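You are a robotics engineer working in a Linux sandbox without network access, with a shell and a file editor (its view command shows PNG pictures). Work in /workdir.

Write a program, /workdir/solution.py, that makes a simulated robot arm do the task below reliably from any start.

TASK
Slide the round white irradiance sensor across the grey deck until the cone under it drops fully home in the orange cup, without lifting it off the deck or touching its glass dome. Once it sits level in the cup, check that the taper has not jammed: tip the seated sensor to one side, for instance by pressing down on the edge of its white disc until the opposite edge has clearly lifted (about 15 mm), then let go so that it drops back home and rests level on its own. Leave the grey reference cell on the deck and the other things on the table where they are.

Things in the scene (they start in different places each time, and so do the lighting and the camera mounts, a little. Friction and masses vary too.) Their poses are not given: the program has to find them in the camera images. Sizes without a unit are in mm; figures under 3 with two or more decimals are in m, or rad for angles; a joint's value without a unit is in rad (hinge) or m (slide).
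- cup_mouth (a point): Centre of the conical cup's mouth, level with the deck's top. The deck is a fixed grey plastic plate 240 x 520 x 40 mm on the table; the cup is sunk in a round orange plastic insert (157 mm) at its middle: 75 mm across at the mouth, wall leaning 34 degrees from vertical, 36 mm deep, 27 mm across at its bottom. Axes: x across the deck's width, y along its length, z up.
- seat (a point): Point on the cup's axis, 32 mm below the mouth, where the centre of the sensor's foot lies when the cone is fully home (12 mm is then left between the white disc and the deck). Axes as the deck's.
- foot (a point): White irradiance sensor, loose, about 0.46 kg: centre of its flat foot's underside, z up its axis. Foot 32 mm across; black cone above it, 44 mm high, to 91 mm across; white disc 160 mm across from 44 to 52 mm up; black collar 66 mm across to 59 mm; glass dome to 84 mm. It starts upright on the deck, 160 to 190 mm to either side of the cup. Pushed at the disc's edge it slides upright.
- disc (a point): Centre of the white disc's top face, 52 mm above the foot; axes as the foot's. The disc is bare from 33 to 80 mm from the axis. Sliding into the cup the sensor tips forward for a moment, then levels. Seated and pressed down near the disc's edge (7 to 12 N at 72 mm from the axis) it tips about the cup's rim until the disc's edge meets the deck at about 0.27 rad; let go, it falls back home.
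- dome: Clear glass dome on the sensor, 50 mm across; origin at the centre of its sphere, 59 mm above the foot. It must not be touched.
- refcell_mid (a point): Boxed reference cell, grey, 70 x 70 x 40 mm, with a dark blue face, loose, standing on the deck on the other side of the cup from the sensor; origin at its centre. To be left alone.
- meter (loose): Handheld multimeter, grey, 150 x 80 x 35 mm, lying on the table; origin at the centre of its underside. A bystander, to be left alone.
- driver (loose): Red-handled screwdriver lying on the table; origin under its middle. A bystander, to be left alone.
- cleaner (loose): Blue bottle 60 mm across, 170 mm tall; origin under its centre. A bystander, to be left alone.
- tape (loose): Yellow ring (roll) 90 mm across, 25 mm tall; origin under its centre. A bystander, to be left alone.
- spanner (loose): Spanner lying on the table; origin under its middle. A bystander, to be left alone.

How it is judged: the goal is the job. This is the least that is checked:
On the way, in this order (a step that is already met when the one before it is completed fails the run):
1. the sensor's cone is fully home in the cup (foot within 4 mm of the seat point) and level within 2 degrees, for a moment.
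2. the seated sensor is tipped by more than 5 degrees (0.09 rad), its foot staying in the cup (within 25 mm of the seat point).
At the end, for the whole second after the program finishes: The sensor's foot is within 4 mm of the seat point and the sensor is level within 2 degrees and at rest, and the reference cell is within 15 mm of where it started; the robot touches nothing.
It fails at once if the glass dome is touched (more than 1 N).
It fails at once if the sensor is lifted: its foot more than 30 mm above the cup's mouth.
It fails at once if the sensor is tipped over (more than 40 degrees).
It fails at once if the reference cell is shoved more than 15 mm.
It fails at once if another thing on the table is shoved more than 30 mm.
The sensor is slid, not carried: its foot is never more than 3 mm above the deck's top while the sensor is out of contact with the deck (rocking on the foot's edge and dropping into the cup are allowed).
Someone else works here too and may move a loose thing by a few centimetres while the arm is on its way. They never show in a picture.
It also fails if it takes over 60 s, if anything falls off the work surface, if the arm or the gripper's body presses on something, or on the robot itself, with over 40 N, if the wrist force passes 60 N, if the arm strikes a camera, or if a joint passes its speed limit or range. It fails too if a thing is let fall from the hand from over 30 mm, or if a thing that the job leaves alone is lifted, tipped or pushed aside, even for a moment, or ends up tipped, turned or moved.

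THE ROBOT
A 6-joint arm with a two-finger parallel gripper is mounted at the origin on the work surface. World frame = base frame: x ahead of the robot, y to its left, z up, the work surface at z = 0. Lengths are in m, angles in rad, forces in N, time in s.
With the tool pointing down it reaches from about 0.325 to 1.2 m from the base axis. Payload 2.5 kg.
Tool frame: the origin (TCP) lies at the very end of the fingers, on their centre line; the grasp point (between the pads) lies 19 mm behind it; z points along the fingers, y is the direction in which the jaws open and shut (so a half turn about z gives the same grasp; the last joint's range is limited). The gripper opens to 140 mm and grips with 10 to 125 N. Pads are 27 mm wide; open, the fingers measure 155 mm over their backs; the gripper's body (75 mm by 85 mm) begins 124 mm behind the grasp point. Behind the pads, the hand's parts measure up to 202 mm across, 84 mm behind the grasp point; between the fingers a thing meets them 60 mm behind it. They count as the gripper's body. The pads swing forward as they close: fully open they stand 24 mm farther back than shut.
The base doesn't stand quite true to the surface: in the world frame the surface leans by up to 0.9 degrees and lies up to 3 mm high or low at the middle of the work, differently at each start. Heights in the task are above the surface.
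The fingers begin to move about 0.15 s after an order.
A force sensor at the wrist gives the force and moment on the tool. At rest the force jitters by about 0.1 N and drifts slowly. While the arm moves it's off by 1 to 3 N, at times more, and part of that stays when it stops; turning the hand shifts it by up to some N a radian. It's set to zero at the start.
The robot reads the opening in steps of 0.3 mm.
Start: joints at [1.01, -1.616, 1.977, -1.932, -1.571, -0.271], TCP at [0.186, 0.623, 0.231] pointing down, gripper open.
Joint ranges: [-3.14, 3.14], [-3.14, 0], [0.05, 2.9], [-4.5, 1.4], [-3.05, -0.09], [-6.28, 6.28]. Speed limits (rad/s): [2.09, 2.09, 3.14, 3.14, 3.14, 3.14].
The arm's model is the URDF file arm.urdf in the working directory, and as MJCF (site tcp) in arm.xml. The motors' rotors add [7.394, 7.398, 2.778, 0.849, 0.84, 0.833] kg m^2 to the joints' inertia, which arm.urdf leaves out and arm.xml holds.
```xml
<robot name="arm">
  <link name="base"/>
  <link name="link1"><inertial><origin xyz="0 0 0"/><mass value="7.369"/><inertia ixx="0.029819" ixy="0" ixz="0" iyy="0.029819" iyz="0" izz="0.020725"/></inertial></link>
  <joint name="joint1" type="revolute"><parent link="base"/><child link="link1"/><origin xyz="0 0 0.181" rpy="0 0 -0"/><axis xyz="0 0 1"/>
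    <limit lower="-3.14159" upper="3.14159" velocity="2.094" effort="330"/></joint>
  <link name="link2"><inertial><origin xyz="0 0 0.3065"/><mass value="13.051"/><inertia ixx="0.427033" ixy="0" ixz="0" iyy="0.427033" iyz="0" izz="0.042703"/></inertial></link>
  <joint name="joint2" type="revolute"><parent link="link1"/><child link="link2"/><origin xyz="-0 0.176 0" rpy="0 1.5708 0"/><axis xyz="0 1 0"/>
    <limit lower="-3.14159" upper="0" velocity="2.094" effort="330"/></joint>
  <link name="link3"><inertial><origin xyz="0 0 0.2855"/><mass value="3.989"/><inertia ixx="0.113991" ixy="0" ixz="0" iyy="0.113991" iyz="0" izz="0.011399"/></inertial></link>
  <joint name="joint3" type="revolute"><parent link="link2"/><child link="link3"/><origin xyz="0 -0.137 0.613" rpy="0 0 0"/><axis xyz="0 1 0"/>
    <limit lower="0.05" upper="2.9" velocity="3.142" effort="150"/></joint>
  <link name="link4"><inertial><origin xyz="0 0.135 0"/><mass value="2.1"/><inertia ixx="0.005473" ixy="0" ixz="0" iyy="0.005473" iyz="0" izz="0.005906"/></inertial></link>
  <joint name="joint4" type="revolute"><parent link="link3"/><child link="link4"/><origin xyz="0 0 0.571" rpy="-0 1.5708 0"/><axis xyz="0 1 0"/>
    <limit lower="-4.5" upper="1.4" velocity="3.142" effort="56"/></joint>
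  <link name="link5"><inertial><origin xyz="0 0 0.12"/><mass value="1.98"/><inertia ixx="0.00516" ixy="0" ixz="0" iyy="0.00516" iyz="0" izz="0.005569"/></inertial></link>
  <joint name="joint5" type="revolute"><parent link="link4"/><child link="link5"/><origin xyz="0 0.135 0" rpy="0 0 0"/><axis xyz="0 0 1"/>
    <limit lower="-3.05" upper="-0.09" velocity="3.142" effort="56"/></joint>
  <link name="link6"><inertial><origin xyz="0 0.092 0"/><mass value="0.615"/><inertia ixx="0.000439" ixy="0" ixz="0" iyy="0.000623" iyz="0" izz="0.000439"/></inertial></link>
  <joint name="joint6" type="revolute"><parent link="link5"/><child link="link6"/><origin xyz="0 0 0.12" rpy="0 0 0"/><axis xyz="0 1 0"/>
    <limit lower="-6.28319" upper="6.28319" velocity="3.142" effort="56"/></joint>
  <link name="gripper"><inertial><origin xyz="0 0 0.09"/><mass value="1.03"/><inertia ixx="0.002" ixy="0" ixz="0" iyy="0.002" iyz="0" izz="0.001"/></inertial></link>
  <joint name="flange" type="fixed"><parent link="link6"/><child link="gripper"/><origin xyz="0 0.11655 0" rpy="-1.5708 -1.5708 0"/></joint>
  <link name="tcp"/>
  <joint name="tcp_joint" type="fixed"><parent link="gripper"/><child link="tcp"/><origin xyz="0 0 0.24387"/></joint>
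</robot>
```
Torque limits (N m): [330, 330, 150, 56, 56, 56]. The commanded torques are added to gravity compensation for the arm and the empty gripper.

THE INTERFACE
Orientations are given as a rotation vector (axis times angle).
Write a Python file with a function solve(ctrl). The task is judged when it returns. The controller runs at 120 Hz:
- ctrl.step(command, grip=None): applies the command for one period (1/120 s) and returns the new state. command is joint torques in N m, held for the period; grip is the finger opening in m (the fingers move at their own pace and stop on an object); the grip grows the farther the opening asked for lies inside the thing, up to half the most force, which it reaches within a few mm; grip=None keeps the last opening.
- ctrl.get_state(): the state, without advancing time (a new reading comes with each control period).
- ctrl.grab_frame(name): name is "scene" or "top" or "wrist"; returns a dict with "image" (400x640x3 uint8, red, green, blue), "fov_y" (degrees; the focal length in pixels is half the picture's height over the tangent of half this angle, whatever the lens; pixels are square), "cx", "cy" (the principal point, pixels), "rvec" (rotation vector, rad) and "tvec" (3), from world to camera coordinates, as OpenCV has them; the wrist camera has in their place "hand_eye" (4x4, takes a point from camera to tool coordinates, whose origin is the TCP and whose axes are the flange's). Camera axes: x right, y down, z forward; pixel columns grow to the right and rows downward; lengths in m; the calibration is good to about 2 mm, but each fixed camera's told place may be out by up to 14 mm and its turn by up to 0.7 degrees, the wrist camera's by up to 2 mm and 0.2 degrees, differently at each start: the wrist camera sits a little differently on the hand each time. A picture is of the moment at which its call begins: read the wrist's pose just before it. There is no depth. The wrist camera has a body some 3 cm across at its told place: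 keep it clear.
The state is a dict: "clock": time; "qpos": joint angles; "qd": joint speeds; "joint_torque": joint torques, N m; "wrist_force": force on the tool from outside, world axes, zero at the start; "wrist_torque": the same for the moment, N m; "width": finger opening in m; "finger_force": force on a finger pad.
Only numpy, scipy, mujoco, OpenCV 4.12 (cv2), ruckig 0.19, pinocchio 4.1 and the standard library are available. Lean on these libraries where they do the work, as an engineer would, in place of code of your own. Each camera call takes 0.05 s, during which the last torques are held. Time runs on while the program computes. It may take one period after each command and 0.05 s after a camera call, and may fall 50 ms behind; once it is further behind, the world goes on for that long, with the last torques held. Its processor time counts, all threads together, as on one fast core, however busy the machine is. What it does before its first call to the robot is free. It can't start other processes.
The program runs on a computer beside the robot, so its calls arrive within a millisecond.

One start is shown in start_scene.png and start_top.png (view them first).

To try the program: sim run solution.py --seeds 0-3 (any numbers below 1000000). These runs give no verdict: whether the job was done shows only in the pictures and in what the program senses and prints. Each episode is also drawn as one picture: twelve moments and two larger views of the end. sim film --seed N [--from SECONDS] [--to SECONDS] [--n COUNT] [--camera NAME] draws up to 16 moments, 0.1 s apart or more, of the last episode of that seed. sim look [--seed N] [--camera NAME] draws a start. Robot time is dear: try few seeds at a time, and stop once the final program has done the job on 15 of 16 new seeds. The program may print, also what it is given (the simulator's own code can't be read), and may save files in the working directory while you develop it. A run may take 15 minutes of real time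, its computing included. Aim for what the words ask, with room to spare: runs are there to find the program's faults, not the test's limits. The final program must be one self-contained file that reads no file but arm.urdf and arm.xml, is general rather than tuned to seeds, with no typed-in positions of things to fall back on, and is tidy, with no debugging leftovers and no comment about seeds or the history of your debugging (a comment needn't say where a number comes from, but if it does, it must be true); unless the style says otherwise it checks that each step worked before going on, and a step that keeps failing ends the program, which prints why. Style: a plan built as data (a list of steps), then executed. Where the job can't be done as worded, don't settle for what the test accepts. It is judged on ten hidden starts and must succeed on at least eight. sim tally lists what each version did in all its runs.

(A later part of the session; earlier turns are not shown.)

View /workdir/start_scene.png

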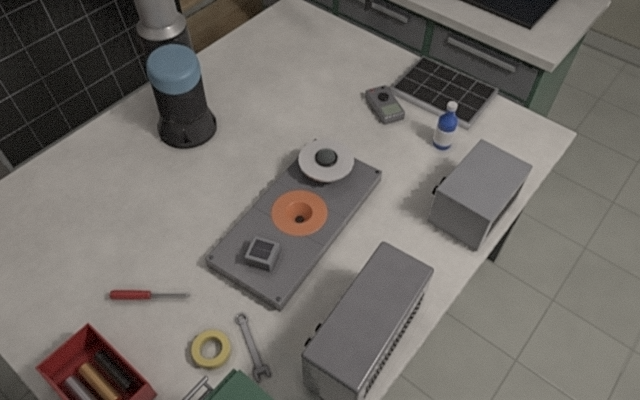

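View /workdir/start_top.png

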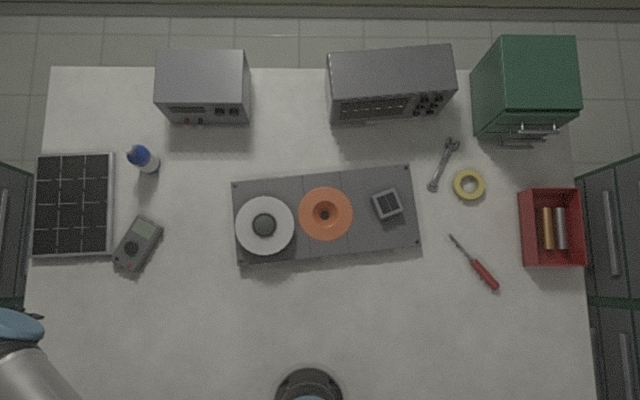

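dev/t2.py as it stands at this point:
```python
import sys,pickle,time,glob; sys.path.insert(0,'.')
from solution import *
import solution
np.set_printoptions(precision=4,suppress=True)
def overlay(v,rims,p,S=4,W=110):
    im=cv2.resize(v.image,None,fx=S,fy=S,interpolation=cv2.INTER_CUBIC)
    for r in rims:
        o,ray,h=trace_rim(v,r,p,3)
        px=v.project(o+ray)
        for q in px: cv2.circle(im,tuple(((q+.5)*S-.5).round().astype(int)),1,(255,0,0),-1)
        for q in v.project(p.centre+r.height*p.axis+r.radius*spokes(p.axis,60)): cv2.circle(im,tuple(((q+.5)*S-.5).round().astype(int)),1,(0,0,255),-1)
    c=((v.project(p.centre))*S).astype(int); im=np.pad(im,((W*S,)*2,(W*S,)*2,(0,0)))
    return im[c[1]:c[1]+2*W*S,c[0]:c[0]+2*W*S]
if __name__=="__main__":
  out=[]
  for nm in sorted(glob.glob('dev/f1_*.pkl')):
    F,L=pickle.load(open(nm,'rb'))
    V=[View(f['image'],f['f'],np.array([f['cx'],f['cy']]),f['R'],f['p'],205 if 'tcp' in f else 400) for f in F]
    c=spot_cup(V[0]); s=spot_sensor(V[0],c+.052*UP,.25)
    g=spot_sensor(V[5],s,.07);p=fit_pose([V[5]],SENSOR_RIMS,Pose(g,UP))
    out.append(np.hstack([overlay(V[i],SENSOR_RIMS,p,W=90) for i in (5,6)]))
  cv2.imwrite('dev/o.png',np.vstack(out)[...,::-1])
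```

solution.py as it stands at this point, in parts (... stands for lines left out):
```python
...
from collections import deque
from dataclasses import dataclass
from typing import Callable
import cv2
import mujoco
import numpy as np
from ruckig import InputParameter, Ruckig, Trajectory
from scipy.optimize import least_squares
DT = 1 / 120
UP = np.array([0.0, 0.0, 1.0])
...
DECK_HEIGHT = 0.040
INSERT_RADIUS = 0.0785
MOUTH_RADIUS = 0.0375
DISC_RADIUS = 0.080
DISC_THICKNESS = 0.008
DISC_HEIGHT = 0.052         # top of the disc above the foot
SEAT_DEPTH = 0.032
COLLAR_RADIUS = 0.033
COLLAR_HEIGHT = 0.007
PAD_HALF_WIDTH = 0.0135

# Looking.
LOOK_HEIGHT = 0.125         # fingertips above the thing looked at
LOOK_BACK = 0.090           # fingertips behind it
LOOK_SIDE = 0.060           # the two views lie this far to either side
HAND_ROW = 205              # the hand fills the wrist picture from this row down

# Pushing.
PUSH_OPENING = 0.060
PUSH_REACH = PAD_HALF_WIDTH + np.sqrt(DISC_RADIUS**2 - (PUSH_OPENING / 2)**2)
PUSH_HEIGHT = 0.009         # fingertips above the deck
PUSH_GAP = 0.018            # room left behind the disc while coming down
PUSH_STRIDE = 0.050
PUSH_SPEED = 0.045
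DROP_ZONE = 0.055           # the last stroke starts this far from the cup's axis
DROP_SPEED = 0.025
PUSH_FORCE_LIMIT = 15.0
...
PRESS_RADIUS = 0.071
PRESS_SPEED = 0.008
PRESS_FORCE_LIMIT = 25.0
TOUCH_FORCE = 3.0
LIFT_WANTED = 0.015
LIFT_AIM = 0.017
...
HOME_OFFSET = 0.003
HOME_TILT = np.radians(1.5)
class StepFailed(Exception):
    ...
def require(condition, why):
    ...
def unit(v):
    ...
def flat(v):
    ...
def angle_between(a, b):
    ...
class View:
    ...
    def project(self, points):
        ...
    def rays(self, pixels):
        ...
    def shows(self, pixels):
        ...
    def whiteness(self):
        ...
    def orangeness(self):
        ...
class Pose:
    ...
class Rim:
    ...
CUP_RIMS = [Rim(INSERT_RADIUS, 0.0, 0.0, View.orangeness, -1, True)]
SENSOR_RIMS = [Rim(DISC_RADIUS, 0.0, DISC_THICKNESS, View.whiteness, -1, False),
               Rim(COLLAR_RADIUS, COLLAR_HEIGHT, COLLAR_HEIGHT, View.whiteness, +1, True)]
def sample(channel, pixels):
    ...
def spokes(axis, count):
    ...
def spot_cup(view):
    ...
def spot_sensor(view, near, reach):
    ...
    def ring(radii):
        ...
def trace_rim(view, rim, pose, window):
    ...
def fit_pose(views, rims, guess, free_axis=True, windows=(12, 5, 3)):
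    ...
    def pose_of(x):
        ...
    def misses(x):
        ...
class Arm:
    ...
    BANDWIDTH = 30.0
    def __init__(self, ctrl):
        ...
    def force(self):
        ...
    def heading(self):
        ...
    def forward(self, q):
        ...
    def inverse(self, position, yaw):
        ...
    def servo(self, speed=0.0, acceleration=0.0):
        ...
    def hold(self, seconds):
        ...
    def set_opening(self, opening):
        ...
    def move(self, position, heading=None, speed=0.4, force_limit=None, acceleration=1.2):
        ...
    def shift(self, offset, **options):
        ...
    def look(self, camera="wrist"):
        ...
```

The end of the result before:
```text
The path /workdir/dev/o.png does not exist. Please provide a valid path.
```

```bash
cd /workdir; sed -i 's/c=((v.project(p.centre))\*S).astype(int);/c=((v.project(p.centre))*S).astype(int).clip(0);/' dev/t2.py; python dev/t2.py
```

View /workdir/dev/o.png

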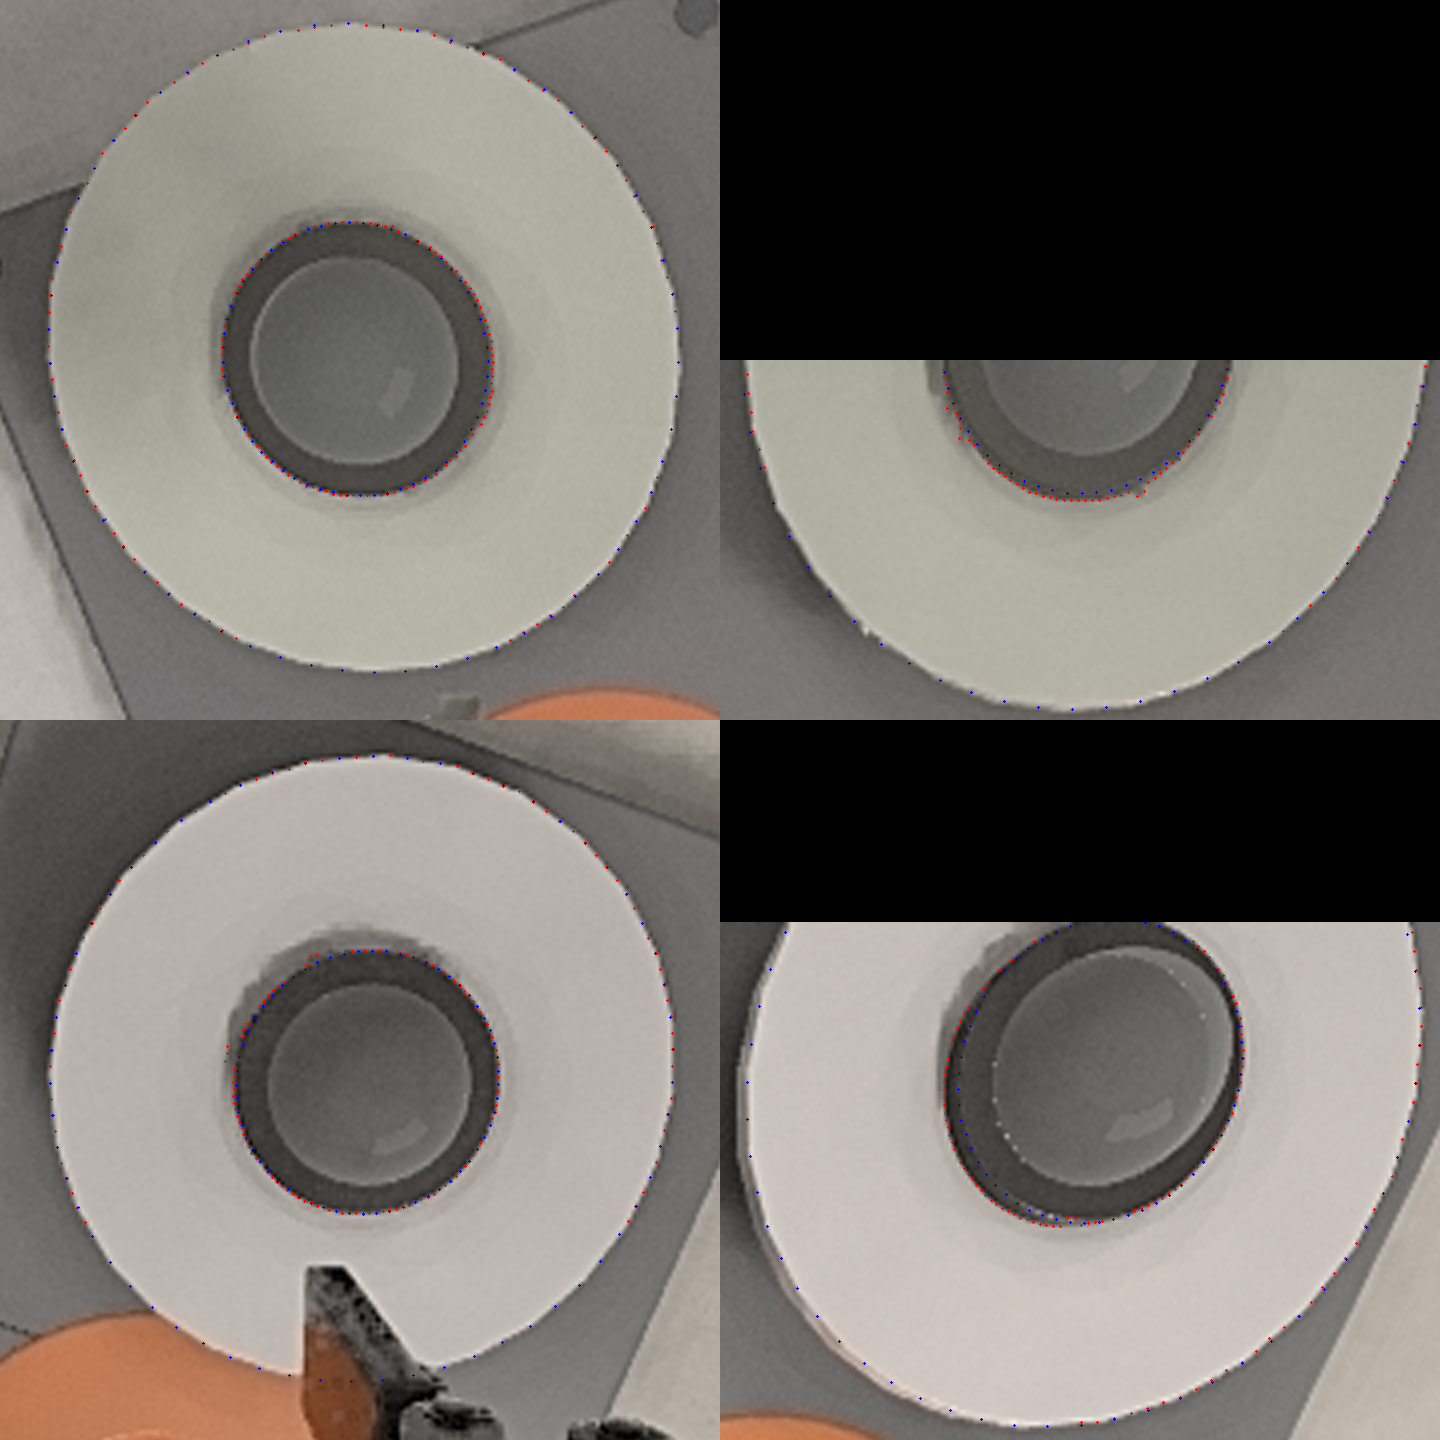

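```bash
cd /workdir; sed -i 's/^LOOK_HEIGHT = 0.125 /LOOK_HEIGHT = 0.085 /; s/^LOOK_SIDE = 0.060/LOOK_SIDE = 0.070/; s/^LOOK_BACK = 0.090/LOOK_BACK = 0.088/' solution.py; cat >> solution.py <<'E'


# ---------------------------------------------------------------- the job

class Job:
    """The steps of the job, their checks, and what has been measured so far."""

    def __init__(self, ctrl):
        self.arm = Arm(ctrl)
        self.cup = None         # centre of the mouth and the deck's normal
        self.sensor = None      # centre of the disc's top and the sensor's axis
        self.heading = None     # direction of the push
        self.rest = None        # the seated sensor, seen just before it is tipped
        self.lift = 0.0         # how far the edge opposite the fingers has risen

    def say(self, text):
        print(f"{self.arm.state['clock']:5.1f} s  {text}")

    def deck_below(self, point):
        """The point of the deck's top under a point."""
        return point - UP * ((point - self.cup.centre) @ self.cup.axis) / self.cup.axis[2]

    def to_cup(self):
        return flat(self.cup.centre - self.sensor.centre)

    def travel(self, position):
        """Go to a place above the deck, rising first if the fingers could meet the sensor."""
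        arm = self.arm
        clear = self.cup.centre[2] + LOOK_HEIGHT + DISC_HEIGHT - SEAT_DEPTH
        if arm.position[2] < clear - 0.001:
            arm.shift(UP * (clear - arm.position[2]))
        arm.move(position, self.heading)

    def stereo_views(self, centre):
        """Two wrist pictures of a point, from the left and the right of the line of the push."""
        side = LOOK_SIDE * np.cross(UP, self.heading)
        if side @ (self.arm.position - centre) < 0:
            side = -side
        height = max(centre[2], self.sensor.centre[2]) + LOOK_HEIGHT
        views = []
        for offset in (side, -side):
            self.travel(flat(centre - LOOK_BACK * self.heading + offset) + height * UP)
            views.append(self.arm.look())
        return views

    def glance(self, reach=0.06):
        """Measure the upright sensor again from where the hand is."""
        view = self.arm.look()
        guess = Pose(spot_sensor(view, self.sensor.centre, reach), self.cup.axis)
        self.sensor = fit_pose([view], SENSOR_RIMS, guess, free_axis=False)

    def measure_sensor(self, near):
        """Measure the sensor's place and tilt from two sides."""
        views = self.stereo_views(near)
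        guess = Pose(spot_sensor(views[1], near, 0.07), UP)
        self.sensor = fit_pose(views, SENSOR_RIMS, fit_pose(views[1:], SENSOR_RIMS, guess))

    def survey(self):
        view = self.arm.look("top")
        self.cup = Pose(spot_cup(view), UP)
        self.sensor = Pose(spot_sensor(view, self.cup.centre + DISC_HEIGHT * UP, 0.25), UP)
        self.heading = unit(self.to_cup())
        self.arm.grip = PUSH_OPENING

    def check_survey(self):
        require(np.linalg.norm(self.to_cup()) > INSERT_RADIUS, "the sensor was not found beside the cup")

    def find_cup(self):
        arm = self.arm
        arm.move(flat(self.cup.centre - LOOK_BACK * self.heading) + arm.position[2] * UP, self.heading)
        views = self.stereo_views(self.cup.centre)
        self.cup = fit_pose(views, CUP_RIMS, Pose(self.cup.centre, UP), False, windows=(28, 12, 5, 3))

    def check_cup(self):
        require(abs(self.cup.centre[2] - DECK_HEIGHT) < 0.01, "the cup is not at the deck's height")

    def find_sensor(self):
        self.measure_sensor(self.sensor.centre)
        self.cup.axis = self.sensor.axis

    def check_upright(self):
        height = (self.sensor.centre - self.cup.centre)[2]
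        require(abs(height - DISC_HEIGHT) < 0.008 and angle_between(self.sensor.axis, UP) < 0.05,
                "the sensor is not upright on the deck")

    def behind(self, centre, gap=0.0):
        """Where the fingertips stand to push a disc with this centre."""
        return self.deck_below(centre - (PUSH_REACH + gap) * self.heading) + PUSH_HEIGHT * UP

    def get_behind(self):
        """Come down behind the sensor, looking again on the way in case it has been moved."""
        arm = self.arm
        arm.set_opening(PUSH_OPENING)
        for _ in range(4):
            expected = self.sensor.centre
            self.heading = unit(self.to_cup())
            stand = self.behind(expected, PUSH_GAP)
            self.travel(flat(stand) + (expected[2] + 0.05) * UP)
            self.glance()
            if np.linalg.norm(self.sensor.centre - expected) < 0.005:
                require(arm.move(stand, speed=0.12, force_limit=8), "the fingers met something on the way down")
                return self.glance()
        raise StepFailed("the sensor keeps moving")

    def check_behind(self):
        require(np.linalg.norm(flat(self.sensor.centre - self.arm.position) - PUSH_REACH * self.heading) < 0.03,
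                "the sensor is not in front of the fingers")

    def slide_to_cup(self):
        """Push in strides, aiming afresh after each, up to where the foot nears the cup's rim."""
        for _ in range(6):
            remaining = np.linalg.norm(self.to_cup()) - DROP_ZONE
            if remaining < 0.006:
                return
            self.heading = unit(self.to_cup())
            stride = remaining / np.ceil(remaining / PUSH_STRIDE)
            goal = self.sensor.centre + stride * self.heading
            require(self.arm.move(self.behind(goal), self.heading, PUSH_SPEED, PUSH_FORCE_LIMIT, 0.15),
                    "the sensor resists being pushed")
            self.sensor.centre = goal
            self.glance(0.04)
            self.check_behind()

    def check_at_cup(self):
        require(np.linalg.norm(self.to_cup()) < DROP_ZONE + 0.006, "the sensor has not reached the cup")

    def drop_in(self):
        """Push on until the disc is over the cup, then draw back and look."""
        arm = self.arm
        self.heading = unit(self.to_cup())
        arm.move(self.behind(self.cup.centre, 0.002), self.heading, DROP_SPEED, PUSH_FORCE_LIMIT, 0.15)
        arm.hold(0.3)
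        arm.shift(-PUSH_GAP * self.heading, speed=0.08)
        self.inspect()

    def inspect(self):
        self.sensor.centre = self.cup.centre + (DISC_HEIGHT - SEAT_DEPTH) * self.cup.axis
        self.measure_sensor(self.sensor.centre)

    def check_home(self):
        foot = self.sensor.centre - DISC_HEIGHT * self.sensor.axis
        offset = np.linalg.norm(foot - self.cup.centre + SEAT_DEPTH * self.cup.axis)
        tilt = angle_between(self.sensor.axis, self.cup.axis)
        text = f"foot {offset * 1e3:.1f} mm from the seat, tilt {np.degrees(tilt):.1f} deg"
        require(offset < HOME_OFFSET and tilt < HOME_TILT, "the sensor is not home: " + text)
        self.say(text)

    def tip(self):
        """Press the near edge of the disc down until the far edge has risen enough."""
        arm = self.arm
        arm.grip = 0.0
        spot = self.sensor.centre - (PRESS_RADIUS + PAD_HALF_WIDTH) * self.heading
        self.travel(spot + 0.05 * UP)
        arm.set_opening(0.0)
        arm.move(spot + 0.007 * UP, speed=0.1, force_limit=8)
        self.rest = fit_pose([arm.look()], SENSOR_RIMS, self.sensor)
        arm.hold(0.1)
        require(not arm.move(spot - 0.006 * UP, speed=PRESS_SPEED, force_limit=TOUCH_FORCE),
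                "the fingers did not meet the disc")
        self.lift, pose = 0.0, self.rest
        lever = (PRESS_RADIUS - MOUTH_RADIUS) / (DISC_RADIUS + MOUTH_RADIUS)
        for _ in range(6):
            depth = min(lever * (LIFT_AIM - self.lift), 0.003)
            require(arm.shift(-depth * UP, speed=PRESS_SPEED, force_limit=PRESS_FORCE_LIMIT),
                    "the taper is jammed")
            pose = fit_pose([arm.look()], SENSOR_RIMS, pose)
            self.lift = (self.far_edge(pose) - self.far_edge(self.rest))[2]
            if self.lift >= LIFT_WANTED:
                break
        self.sensor = pose

    def far_edge(self, pose):
        return pose.centre + DISC_RADIUS * unit(self.heading - (self.heading @ pose.axis) * pose.axis)

    def check_tipped(self):
        tilt = np.degrees(angle_between(self.sensor.axis, self.rest.axis))
        text = f"far edge up {self.lift * 1e3:.1f} mm, tilt {tilt:.1f} deg"
        require(self.lift >= LIFT_WANTED, "the sensor did not tip far enough: " + text)
        self.say(text)

    def let_go(self):
        self.arm.shift(0.05 * UP, speed=0.25, acceleration=2.0)
        self.inspect()


@dataclass
class Step:
    name: str
    act: Callable
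    check: Callable


PLAN = [
    Step("survey the table", Job.survey, Job.check_survey),
    Step("find the cup", Job.find_cup, Job.check_cup),
    Step("find the sensor", Job.find_sensor, Job.check_upright),
    Step("get behind the sensor", Job.get_behind, Job.check_behind),
    Step("slide it to the cup", Job.slide_to_cup, Job.check_at_cup),
    Step("drop it in", Job.drop_in, Job.check_home),
    Step("tip it", Job.tip, Job.check_tipped),
    Step("let go", Job.let_go, Job.check_home),
]


def solve(ctrl):
    job = Job(ctrl)
    for step in PLAN:
        try:
            step.act(job)
            step.check(job)
            job.say(step.name + ": done")
        except StepFailed as failure:
            job.say(f"{step.name}: {failure}")
            if step.check is not Job.check_home: break
    job.arm.hold(0.3)
E
cat > dev/wrap.py <<'E'

import pickle
np.set_printoptions(precision=4,suppress=True)
_V=[];_L=[];_look=Arm.look;_servo=Arm.servo;_solve=solve;_fit=fit_pose
def look(s,*a):
    v=_look(s,*a); _V.append((s.state["clock"],dict(v.__dict__))); return v
def servo(s,*a):
    _servo(s,*a); _L.append(np.r_[s.state["clock"],s.position,s.state["wrist_force"],s.state["width"],s.target-s.state["qpos"]])
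def fit_pose(*a,**k):
    p=_fit(*a,**k); print("      fit",len(_V)-1,len(a[0]),p.centre,p.axis[:2], "F",_L[-1][4:7].round(1),"z %.4f"%_L[-1][3]); return p
Arm.look=look;Arm.servo=servo
def solve(ctrl):
    try: _solve(ctrl)
    finally:
        k=int(_V[0][1]["image"].sum()%100000); print("id",k)
        pickle.dump((_V,np.array(_L)),open("dev/r_%d.pkl"%k,"wb"))
E
cat solution.py dev/wrap.py > dev/w.py; sim run dev/w.py --seeds 0-1
```

```text
seed 0: ran (28.24 s)
  peaks (forces smoothed over 0.04 s; joint_speed as a share of its limit): {'wrist_N': 21.49, 'joint_speed': 0.47}
  printed:
      0.2 s  survey the table: done
          fit 2 2 [ 0.5375 -0.0288  0.0431] [0. 0.] F [ 0.  -0.  -0.3] z 0.1770
      4.6 s  find the cup: done
          fit 4 1 [ 0.4856 -0.1826  0.0923] [ 0.0008 -0.0121] F [ 0.1  0.1 -0. ] z 0.1770
          fit 4 2 [ 0.4859 -0.1827  0.0927] [ 0.0092 -0.014 ] F [ 0.1  0.1 -0. ] z 0.1770
      6.8 s  find the sensor: done
          fit 5 1 [ 0.4862 -0.1826  0.0923] [ 0.0092 -0.014 ] F [ 0.5  0.2 -0.4] z 0.1427
          fit 6 1 [ 0.4865 -0.1829  0.0924] [ 0.0092 -0.014 ] F [-0.1 -0.  -0.1] z 0.0493
      8.9 s  get behind the sensor: done
          fit 7 1 [ 0.4976 -0.151   0.093 ] [ 0.0092 -0.014 ] F [-0.3 -0.7  0. ] z 0.0498
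          fit 8 1 [ 0.509  -0.1182  0.0933] [ 0.0092 -0.014 ] F [ 0.1 -1.   0.1] z 0.0502
          fit 9 1 [ 0.5207 -0.0833  0.0935] [ 0.0092 -0.014 ] F [-0.5 -0.8 -0. ] z 0.0506
     13.7 s  slide it to the cup: done
          fit 11 1 [ 0.5377 -0.0293  0.0619] [-0.0002 -0.0087] F [-0.2  0.3 -0. ] z 0.1481
          fit 11 2 [ 0.538  -0.0294  0.062 ] [ 0.0107 -0.0119] F [-0.2  0.3 -0. ] z 0.1481
     19.4 s  foot 1.2 mm from the seat, tilt 0.1 deg
     19.4 s  drop it in: done
          fit 12 1 [ 0.5383 -0.0295  0.0618] [ 0.0078 -0.0172] F [0.  0.2 0. ] z 0.0690
          fit 13 1 [ 0.5381 -0.0306  0.0633] [-0.0119 -0.0795] F [ -2.5 -13.3  12.3] z 0.0583
          fit 14 1 [ 0.5378 -0.0317  0.0652] [-0.0335 -0.1431] F [ -4.2 -14.3  10.8] z 0.0554
          fit 15 1 [ 0.5377 -0.032   0.0656] [-0.0383 -0.1603] F [ -4.2 -13.4   9.5] z 0.0545
     23.8 s  far edge up 15.9 mm, tilt 8.7 deg
     23.8 s  tip it: done
          fit 17 1 [ 0.5384 -0.0294  0.0616] [ 0.0168 -0.0145] F [-0.1 -0.1  0.3] z 0.1481
          fit 17 2 [ 0.538  -0.0294  0.062 ] [ 0.0104 -0.0103] F [-0.1 -0.1  0.3] z 0.1481
     26.6 s  foot 1.2 mm from the seat, tilt 0.2 deg
     26.6 s  let go: done
    id 9202
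seed 1: ran (28.42 s)
  peaks (forces smoothed over 0.04 s; joint_speed as a share of its limit): {'wrist_N': 21.69, 'joint_speed': 0.42}
  printed:
      0.2 s  survey the table: done
          fit 2 2 [0.5295 0.0526 0.0394] [0. 0.] F [1.4 2.  0. ] z 0.1770
      4.4 s  find the cup: done
          fit 4 1 [ 0.5892 -0.1222  0.0896] [ 0.0067 -0.0025] F [ 1.3  2.  -0. ] z 0.1770
          fit 4 2 [ 0.5896 -0.1221  0.0904] [0.0178 0.0083] F [ 1.3  2.  -0. ] z 0.1770
      6.7 s  find the sensor: done
          fit 5 1 [ 0.5895 -0.1215  0.0893] [0.0178 0.0083] F [ 1.2  2.2 -0. ] z 0.1404
          fit 6 1 [ 0.5897 -0.1216  0.0897] [0.0178 0.0083] F [ 1.1  2.2 -0.3] z 0.0490
      8.8 s  get behind the sensor: done
          fit 7 1 [ 0.5749 -0.0828  0.0905] [0.0178 0.0083] F [2.  0.8 1.1] z 0.0488
          fit 8 1 [ 0.5602 -0.0431  0.0906] [0.0178 0.0083] F [1.8 0.4 1.5] z 0.0488
          fit 9 1 [ 0.5456 -0.0017  0.0908] [0.0178 0.0083] F [2.1 0.7 0.8] z 0.0487
     14.1 s  slide it to the cup: done
          fit 11 1 [0.5297 0.0527 0.0584] [0.0053 0.0028] F [ 0.9  1.9 -0.2] z 0.1444
          fit 11 2 [0.5304 0.0528 0.0589] [0.0191 0.0075] F [ 0.9  1.9 -0.2] z 0.1444
     19.7 s  foot 0.6 mm from the seat, tilt 0.1 deg
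     19.7 s  drop it in: done
          fit 12 1 [0.5303 0.0529 0.0586] [0.015  0.0041] F [ 1.5  1.7 -0. ] z 0.0659
          fit 13 1 [0.5307 0.0519 0.0601] [ 0.0344 -0.0645] F [ 5.4 -8.6 11.5] z 0.0563
          fit 14 1 [0.531  0.0507 0.0621] [ 0.0501 -0.1319] F [ 4.7 -9.8  9.5] z 0.0535
          fit 15 1 [0.5311 0.0504 0.0625] [ 0.0571 -0.1476] F [ 3.8 -7.   7.7] z 0.0528
     23.9 s  far edge up 16.4 mm, tilt 9.1 deg
     23.9 s  tip it: done
          fit 17 1 [0.5307 0.053  0.0586] [0.0279 0.0084] F [ 1.5  1.6 -0. ] z 0.1444
          fit 17 2 [0.5304 0.0529 0.0589] [0.0193 0.009 ] F [ 1.5  1.6 -0. ] z 0.1444
     26.8 s  foot 0.6 mm from the seat, tilt 0.1 deg
     26.8 s  let go: done
    id 80968
seed 0 drawn, picture: /workdir/pics/film_5_0.png
seed 1 drawn, picture: /workdir/pics/film_5_1.png
2 run
```

View /workdir/pics/film_5_0.png

```bash
cd /workdir; sim film --seed 0 --from 14 --to 17 --n 16 --camera wrist; sim film --seed 0 --from 21.5 --to 24.5 --n 12 --camera scene; python - <<'E'
import pickle,numpy as np
np.set_printoptions(precision=4,suppress=True,linewidth=160)
V,L=pickle.load(open('dev/r_9202.pkl','rb'))
print(L[(L[:,0]>13.6)&(L[:,0]<17.2)][::10,:8]);print(L[(L[:,0]>21)&(L[:,0]<24.2)][::8,:8])
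E
```

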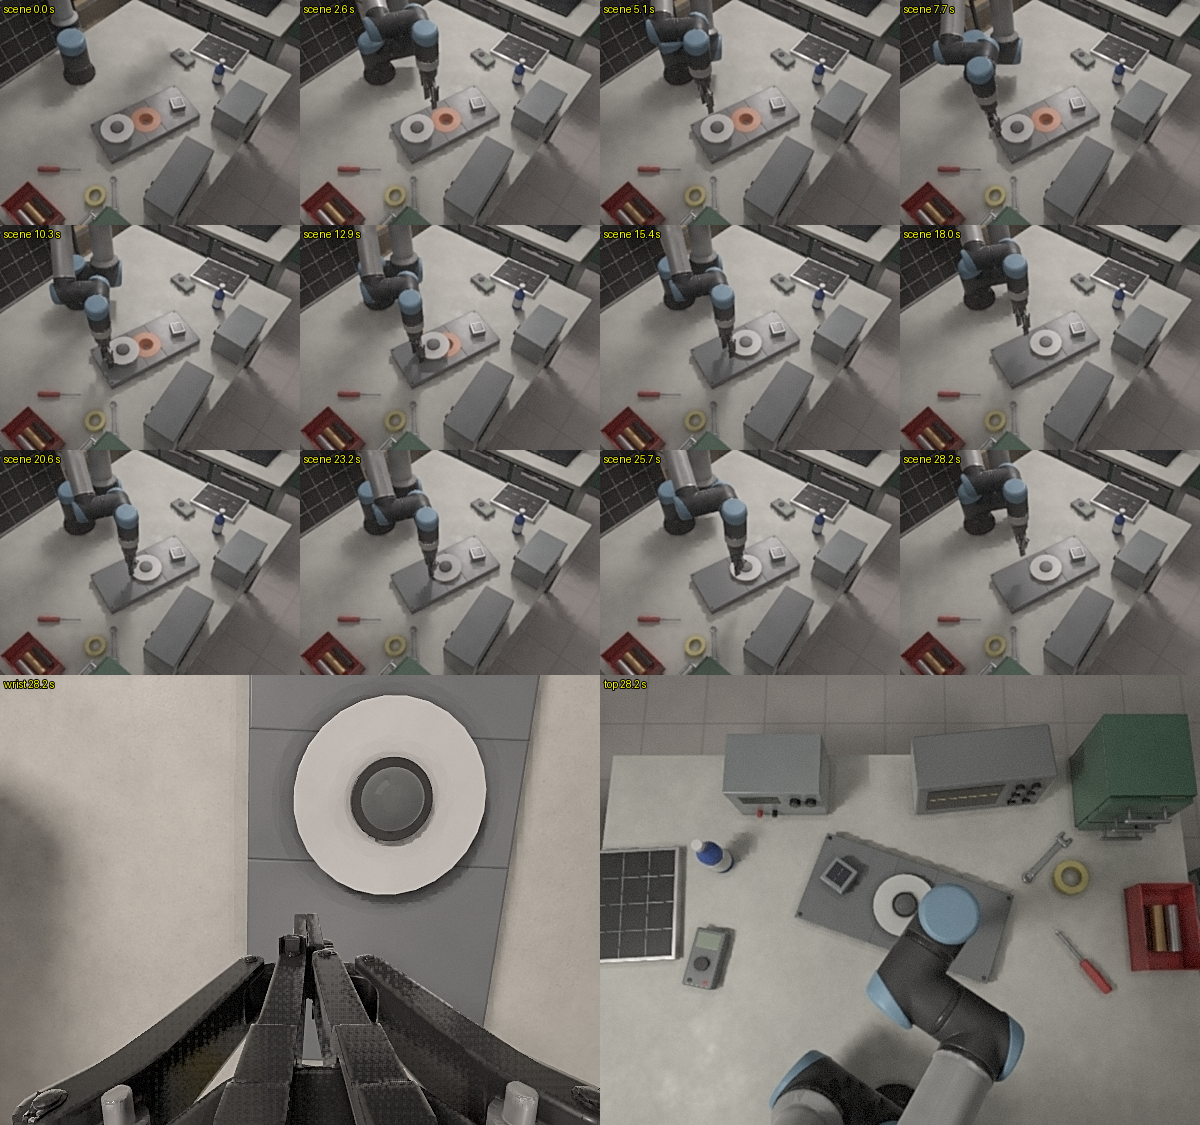

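```text
picture: /workdir/pics/part_0_0.png
picture: /workdir/pics/part_1_0.png
[[13.6083  0.4941 -0.1647  0.0506 -0.5277 -0.7215  0.165   0.06  ]
 [13.75    0.4941 -0.1647  0.0506 -0.6699 -0.976  -0.0451  0.06  ]
 [13.8333  0.4942 -0.1645  0.0506 -0.8316 -1.3241  0.0931  0.06  ]
 [13.9167  0.4945 -0.1635  0.0506 -1.1532 -1.5217 -0.4445  0.06  ]
 [14.      0.4951 -0.1617  0.0506 -0.4936 -0.4175  0.5513  0.06  ]
 [14.0833  0.4958 -0.1597  0.0506 -0.5944 -0.8607  0.5575  0.06  ]
 [14.1667  0.4965 -0.1578  0.0506 -0.3362 -0.7764  0.5439  0.06  ]
 [14.25    0.4972 -0.1558  0.0507 -0.2046 -1.0804  0.1767  0.06  ]
 [14.3333  0.4978 -0.1538  0.0507 -0.3067 -1.0973  0.6192  0.06  ]
 [14.4167  0.4985 -0.1519  0.0507 -0.1732 -1.0101  0.3556  0.06  ]
 [14.5     0.4992 -0.1499  0.0507 -0.2866 -0.7257  1.0738  0.06  ]
 [14.5833  0.4998 -0.1479  0.0508 -0.1573 -1.1399  0.2848  0.06  ]
 [14.6667  0.5005 -0.1459  0.0508 -0.3449 -1.2921  1.033   0.06  ]
 [14.75    0.5012 -0.144   0.0508 -0.4924 -1.3846  0.9592  0.06  ]
 [14.8333  0.5018 -0.142   0.0508 -0.8339 -1.3728  1.1064  0.06  ]
 [14.9167  0.5025 -0.14    0.0508 -0.5025 -2.1241  1.1936  0.06  ]
 [15.      0.5032 -0.138   0.0509 -0.7838 -1.7026  1.4676  0.06  ]
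 [15.0833  0.5038 -0.1361  0.0509 -0.435   0.4989  0.1048  0.06  ]
 [15.1667  0.5045 -0.1341  0.0509 -0.5516  0.2308  0.024   0.06  ]
 [15.25    0.5052 -0.1321  0.0509  0.043   0.2787 -0.0467  0.06  ]
 [15.3333  0.5059 -0.1302  0.0509 -0.31    0.328  -0.5811  0.06  ]
 [15.4167  0.5065 -0.1282  0.051  -0.2875 -0.249   0.6196  0.06  ]
 [15.5     0.5072 -0.1262  0.051  -0.0063 -0.0594  0.2479  0.06  ]
 [15.5833  0.5079 -0.1242  0.051   0.0537 -0.3799 -0.175   0.06  ]
 [15.6667  0.5085 -0.1223  0.051   0.7197  0.1087 -0.3897  0.06  ]
 [15.75    0.5092 -0.1203  0.0511  0.3678 -0.1755 -0.1182  0.06  ]
 [15.8333  0.5099 -0.1183  0.0511 -0.1365  0.2191 -0.0641  0.06  ]
 [15.9167  0.5105 -0.1164  0.0511  0.29    0.5786 -0.3694  0.06  ]
 [16.      0.511  -0.115   0.0511  0.1216  0.349   0.2615  0.06  ]
 [16.0833  0.5112 -0.1145  0.0511 -0.0249  0.0339 -0.0442  0.06  ]
 [16.1667  0.5112 -0.1145  0.0511 -0.1104  0.12   -0.0651  0.06  ]
 [16.25    0.5112 -0.1145  0.0511 -0.0478  0.0498  0.0402  0.06  ]
 [16.3333  0.5112 -0.1145  0.0511  0.0066  0.0834  0.3443  0.06  ]
 [16.4167  0.5112 -0.1145  0.0511 -0.2148 -0.3209  0.1413  0.06  ]
 [16.5     0.511  -0.115   0.0511  0.3852  1.4639  0.0901  0.06  ]
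 [16.5833  0.5096 -0.1197  0.0511 -0.4166  0.2722 -0.2196  0.06  ]
 [16.6667  0.5076 -0.1261  0.0511 -0.2453  0.659   0.4696  0.06  ]
 [16.75    0.5061 -0.131   0.0511 -0.7182 -1.1483  0.0803  0.06  ]
 [16.8333  0.5059 -0.1317  0.0511  0.1616  0.1076 -0.3354  0.06  ]
 [16.9167  0.5059 -0.1317  0.0527  0.2801 -0.0313 -2.3479  0.06  ]
 [17.      0.5059 -0.1317  0.061  -0.0695 -0.1078 -1.9792  0.06  ]
 [17.0833  0.5059 -0.1317  0.0776  0.1225 -0.9578 -0.489   0.06  ]
 [17.1667  0.5059 -0.1317  0.1005 -0.0982  0.4708  1.2224  0.06  ]]
[[ 21.0083   0.5132  -0.1102   0.069   -0.2485   0.352   -0.0496   0.    ]
 [ 21.075    0.5132  -0.1102   0.0688   0.3742   0.2463   0.0215   0.    ]
 [ 21.1417   0.5132  -0.1102   0.0683  -0.0134   0.4296   0.2796   0.    ]
 [ 21.2083   0.5132  -0.1102   0.0677   0.1744   0.1458   0.3661   0.    ]
 [ 21.275    0.5132  -0.1102   0.0672   0.0655   0.345    0.3916   0.    ]
 [ 21.3417   0.5132  -0.1102   0.0667  -0.0383   0.2212   0.3263   0.    ]
 [ 21.4083   0.5132  -0.1102   0.0661   0.0186   0.7205   0.255    0.    ]
 [ 21.475    0.5132  -0.1102   0.0656  -0.0899   0.3933   0.0495   0.    ]
 [ 21.5417   0.5132  -0.1102   0.0651  -0.1978   0.4292   0.0391   0.    ]
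 [ 21.6083   0.5132  -0.1102   0.0645   0.0595   0.236   -0.2882   0.    ]
 [ 21.675    0.5132  -0.1102   0.064    0.039    0.314   -0.2646   0.    ]
 [ 21.7417   0.5132  -0.1102   0.0635   0.0313   0.2791  -0.2507   0.    ]
 [ 21.8083   0.5132  -0.1102   0.0629   0.216    0.7139  -0.0713   0.    ]
 [ 21.875    0.5132  -0.1102   0.0624   0.035   -0.0601   0.1293   0.    ]
 [ 21.9417   0.5132  -0.1102   0.0619   0.0161   0.3686   0.5468   0.    ]
 [ 22.0083   0.5132  -0.1102   0.0613  -0.5818  -0.033    3.2956   0.    ]
 [ 22.075    0.5132  -0.1102   0.061   -0.2942  -0.9956   4.5155   0.    ]
 [ 22.1417   0.5132  -0.1102   0.0605  -0.2074  -1.8781   6.1577   0.    ]
 [ 22.2083   0.5132  -0.1102   0.0599  -0.4315  -3.2094   6.8844   0.    ]
 [ 22.275    0.5132  -0.1102   0.0594  -1.1185  -4.3958   7.9348   0.    ]
 [ 22.3417   0.5132  -0.1102   0.0589  -1.1108  -6.0233   9.1845   0.    ]
 [ 22.4083   0.5132  -0.1102   0.0583  -1.7133  -7.8361  10.231    0.    ]
 [ 22.475    0.5132  -0.1102   0.0583  -1.6464  -9.6929   9.9184   0.    ]
 [ 22.5417   0.5132  -0.1102   0.0583  -1.947  -10.7625  11.2572   0.    ]
 [ 22.6083   0.5132  -0.1102   0.0583  -2.3881 -11.9633  11.6489   0.    ]
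 [ 22.7333   0.5132  -0.1102   0.0582  -2.5458 -13.5859  13.2366   0.    ]
 [ 22.8      0.5132  -0.1102   0.0577  -3.2014 -13.9592  14.1358   0.    ]
 [ 22.8667   0.5132  -0.1102   0.0572  -2.8287 -14.5442  14.3808   0.    ]
 [ 22.9333   0.5132  -0.1102   0.0567  -3.7359 -15.4303  14.1428   0.    ]
 [ 23.       0.5132  -0.1102   0.0561  -3.9779 -16.0378  13.33     0.    ]
 [ 23.0667   0.5132  -0.1102   0.0556  -4.2311 -16.6716  13.6641   0.    ]
 [ 23.1333   0.5132  -0.1102   0.0554  -3.2295 -14.6342  11.7368   0.    ]
 [ 23.2      0.5132  -0.1102   0.0554  -3.8777 -14.7561  11.2168   0.    ]
 [ 23.2667   0.5132  -0.1102   0.0554  -3.811  -14.8783  10.9985   0.    ]
 [ 23.3917   0.5132  -0.1102   0.0554  -3.5551 -13.6332  10.6692   0.    ]
 [ 23.4583   0.5132  -0.1102   0.055   -4.0823 -14.3776  11.7461   0.    ]
 [ 23.525    0.5132  -0.1102   0.0545  -3.859  -13.8483   9.9466   0.    ]
 [ 23.5917   0.5132  -0.1102   0.0545  -3.4836 -13.729   10.1152   0.    ]
 [ 23.6583   0.5132  -0.1102   0.0545  -3.9546 -13.3731  10.0525   0.    ]
 [ 23.725    0.5132  -0.1102   0.0545  -3.9748 -13.4542   9.5926   0.    ]
 [ 23.85     0.5132  -0.1102   0.0549  -0.689   -6.5993   3.5964   0.    ]
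 [ 23.9167   0.5132  -0.1102   0.0598   0.5424   0.0861  -4.1946   0.    ]
 [ 23.9833   0.5132  -0.1102   0.0721   0.7346  -0.2334  -0.296    0.    ]
 [ 24.05     0.5132  -0.1102   0.0873  -1.2257   1.1866   0.26     0.    ]
 [ 24.1167   0.5132  -0.1102   0.0995   0.2974   0.7598   2.9866   0.    ]
 [ 24.1833   0.5132  -0.1102   0.1041  -0.1717   0.1732   1.6872   0.    ]]
```

View /workdir/pics/part_0_0.png

View /workdir/pics/part_1_0.png

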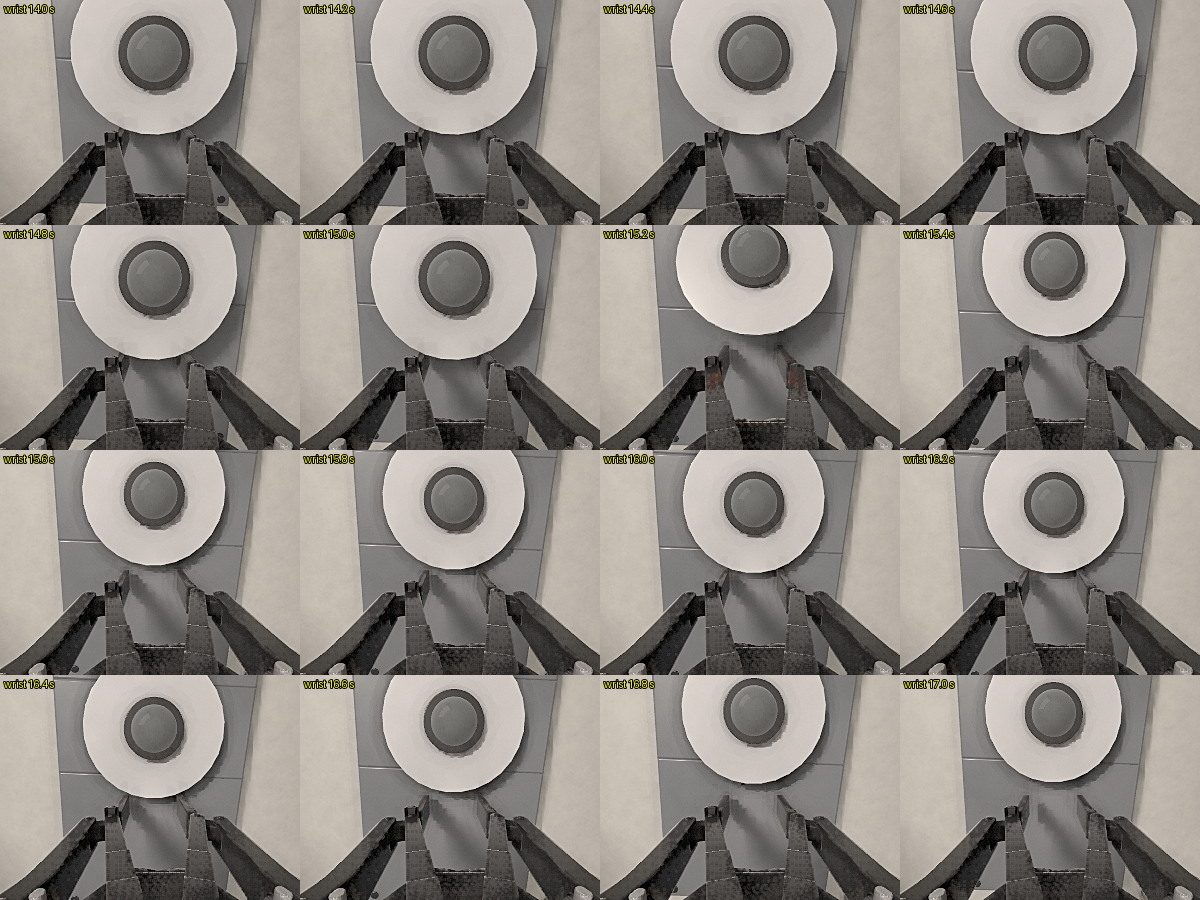

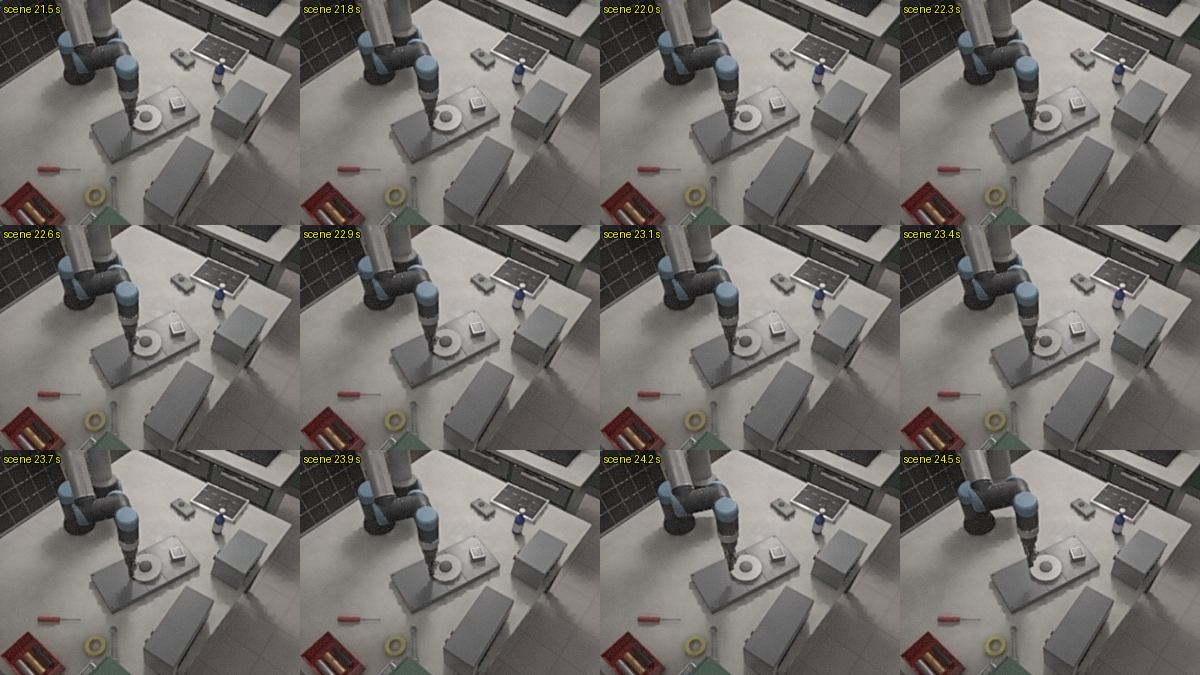

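```bash
cd /workdir; for s in $(seq 10 29); do sim look --seed $s --camera top; done | sed 's/picture: //' > dev/looks.txt; python - <<'E'
import cv2,numpy as np
im=[cv2.imread(l.strip())[30:330,60:560] for l in open('dev/looks.txt')]
cv2.imwrite('dev/m.png',np.vstack([np.hstack(im[i:i+4]) for i in range(0,20,4)]))
E
```

View /workdir/dev/m.png

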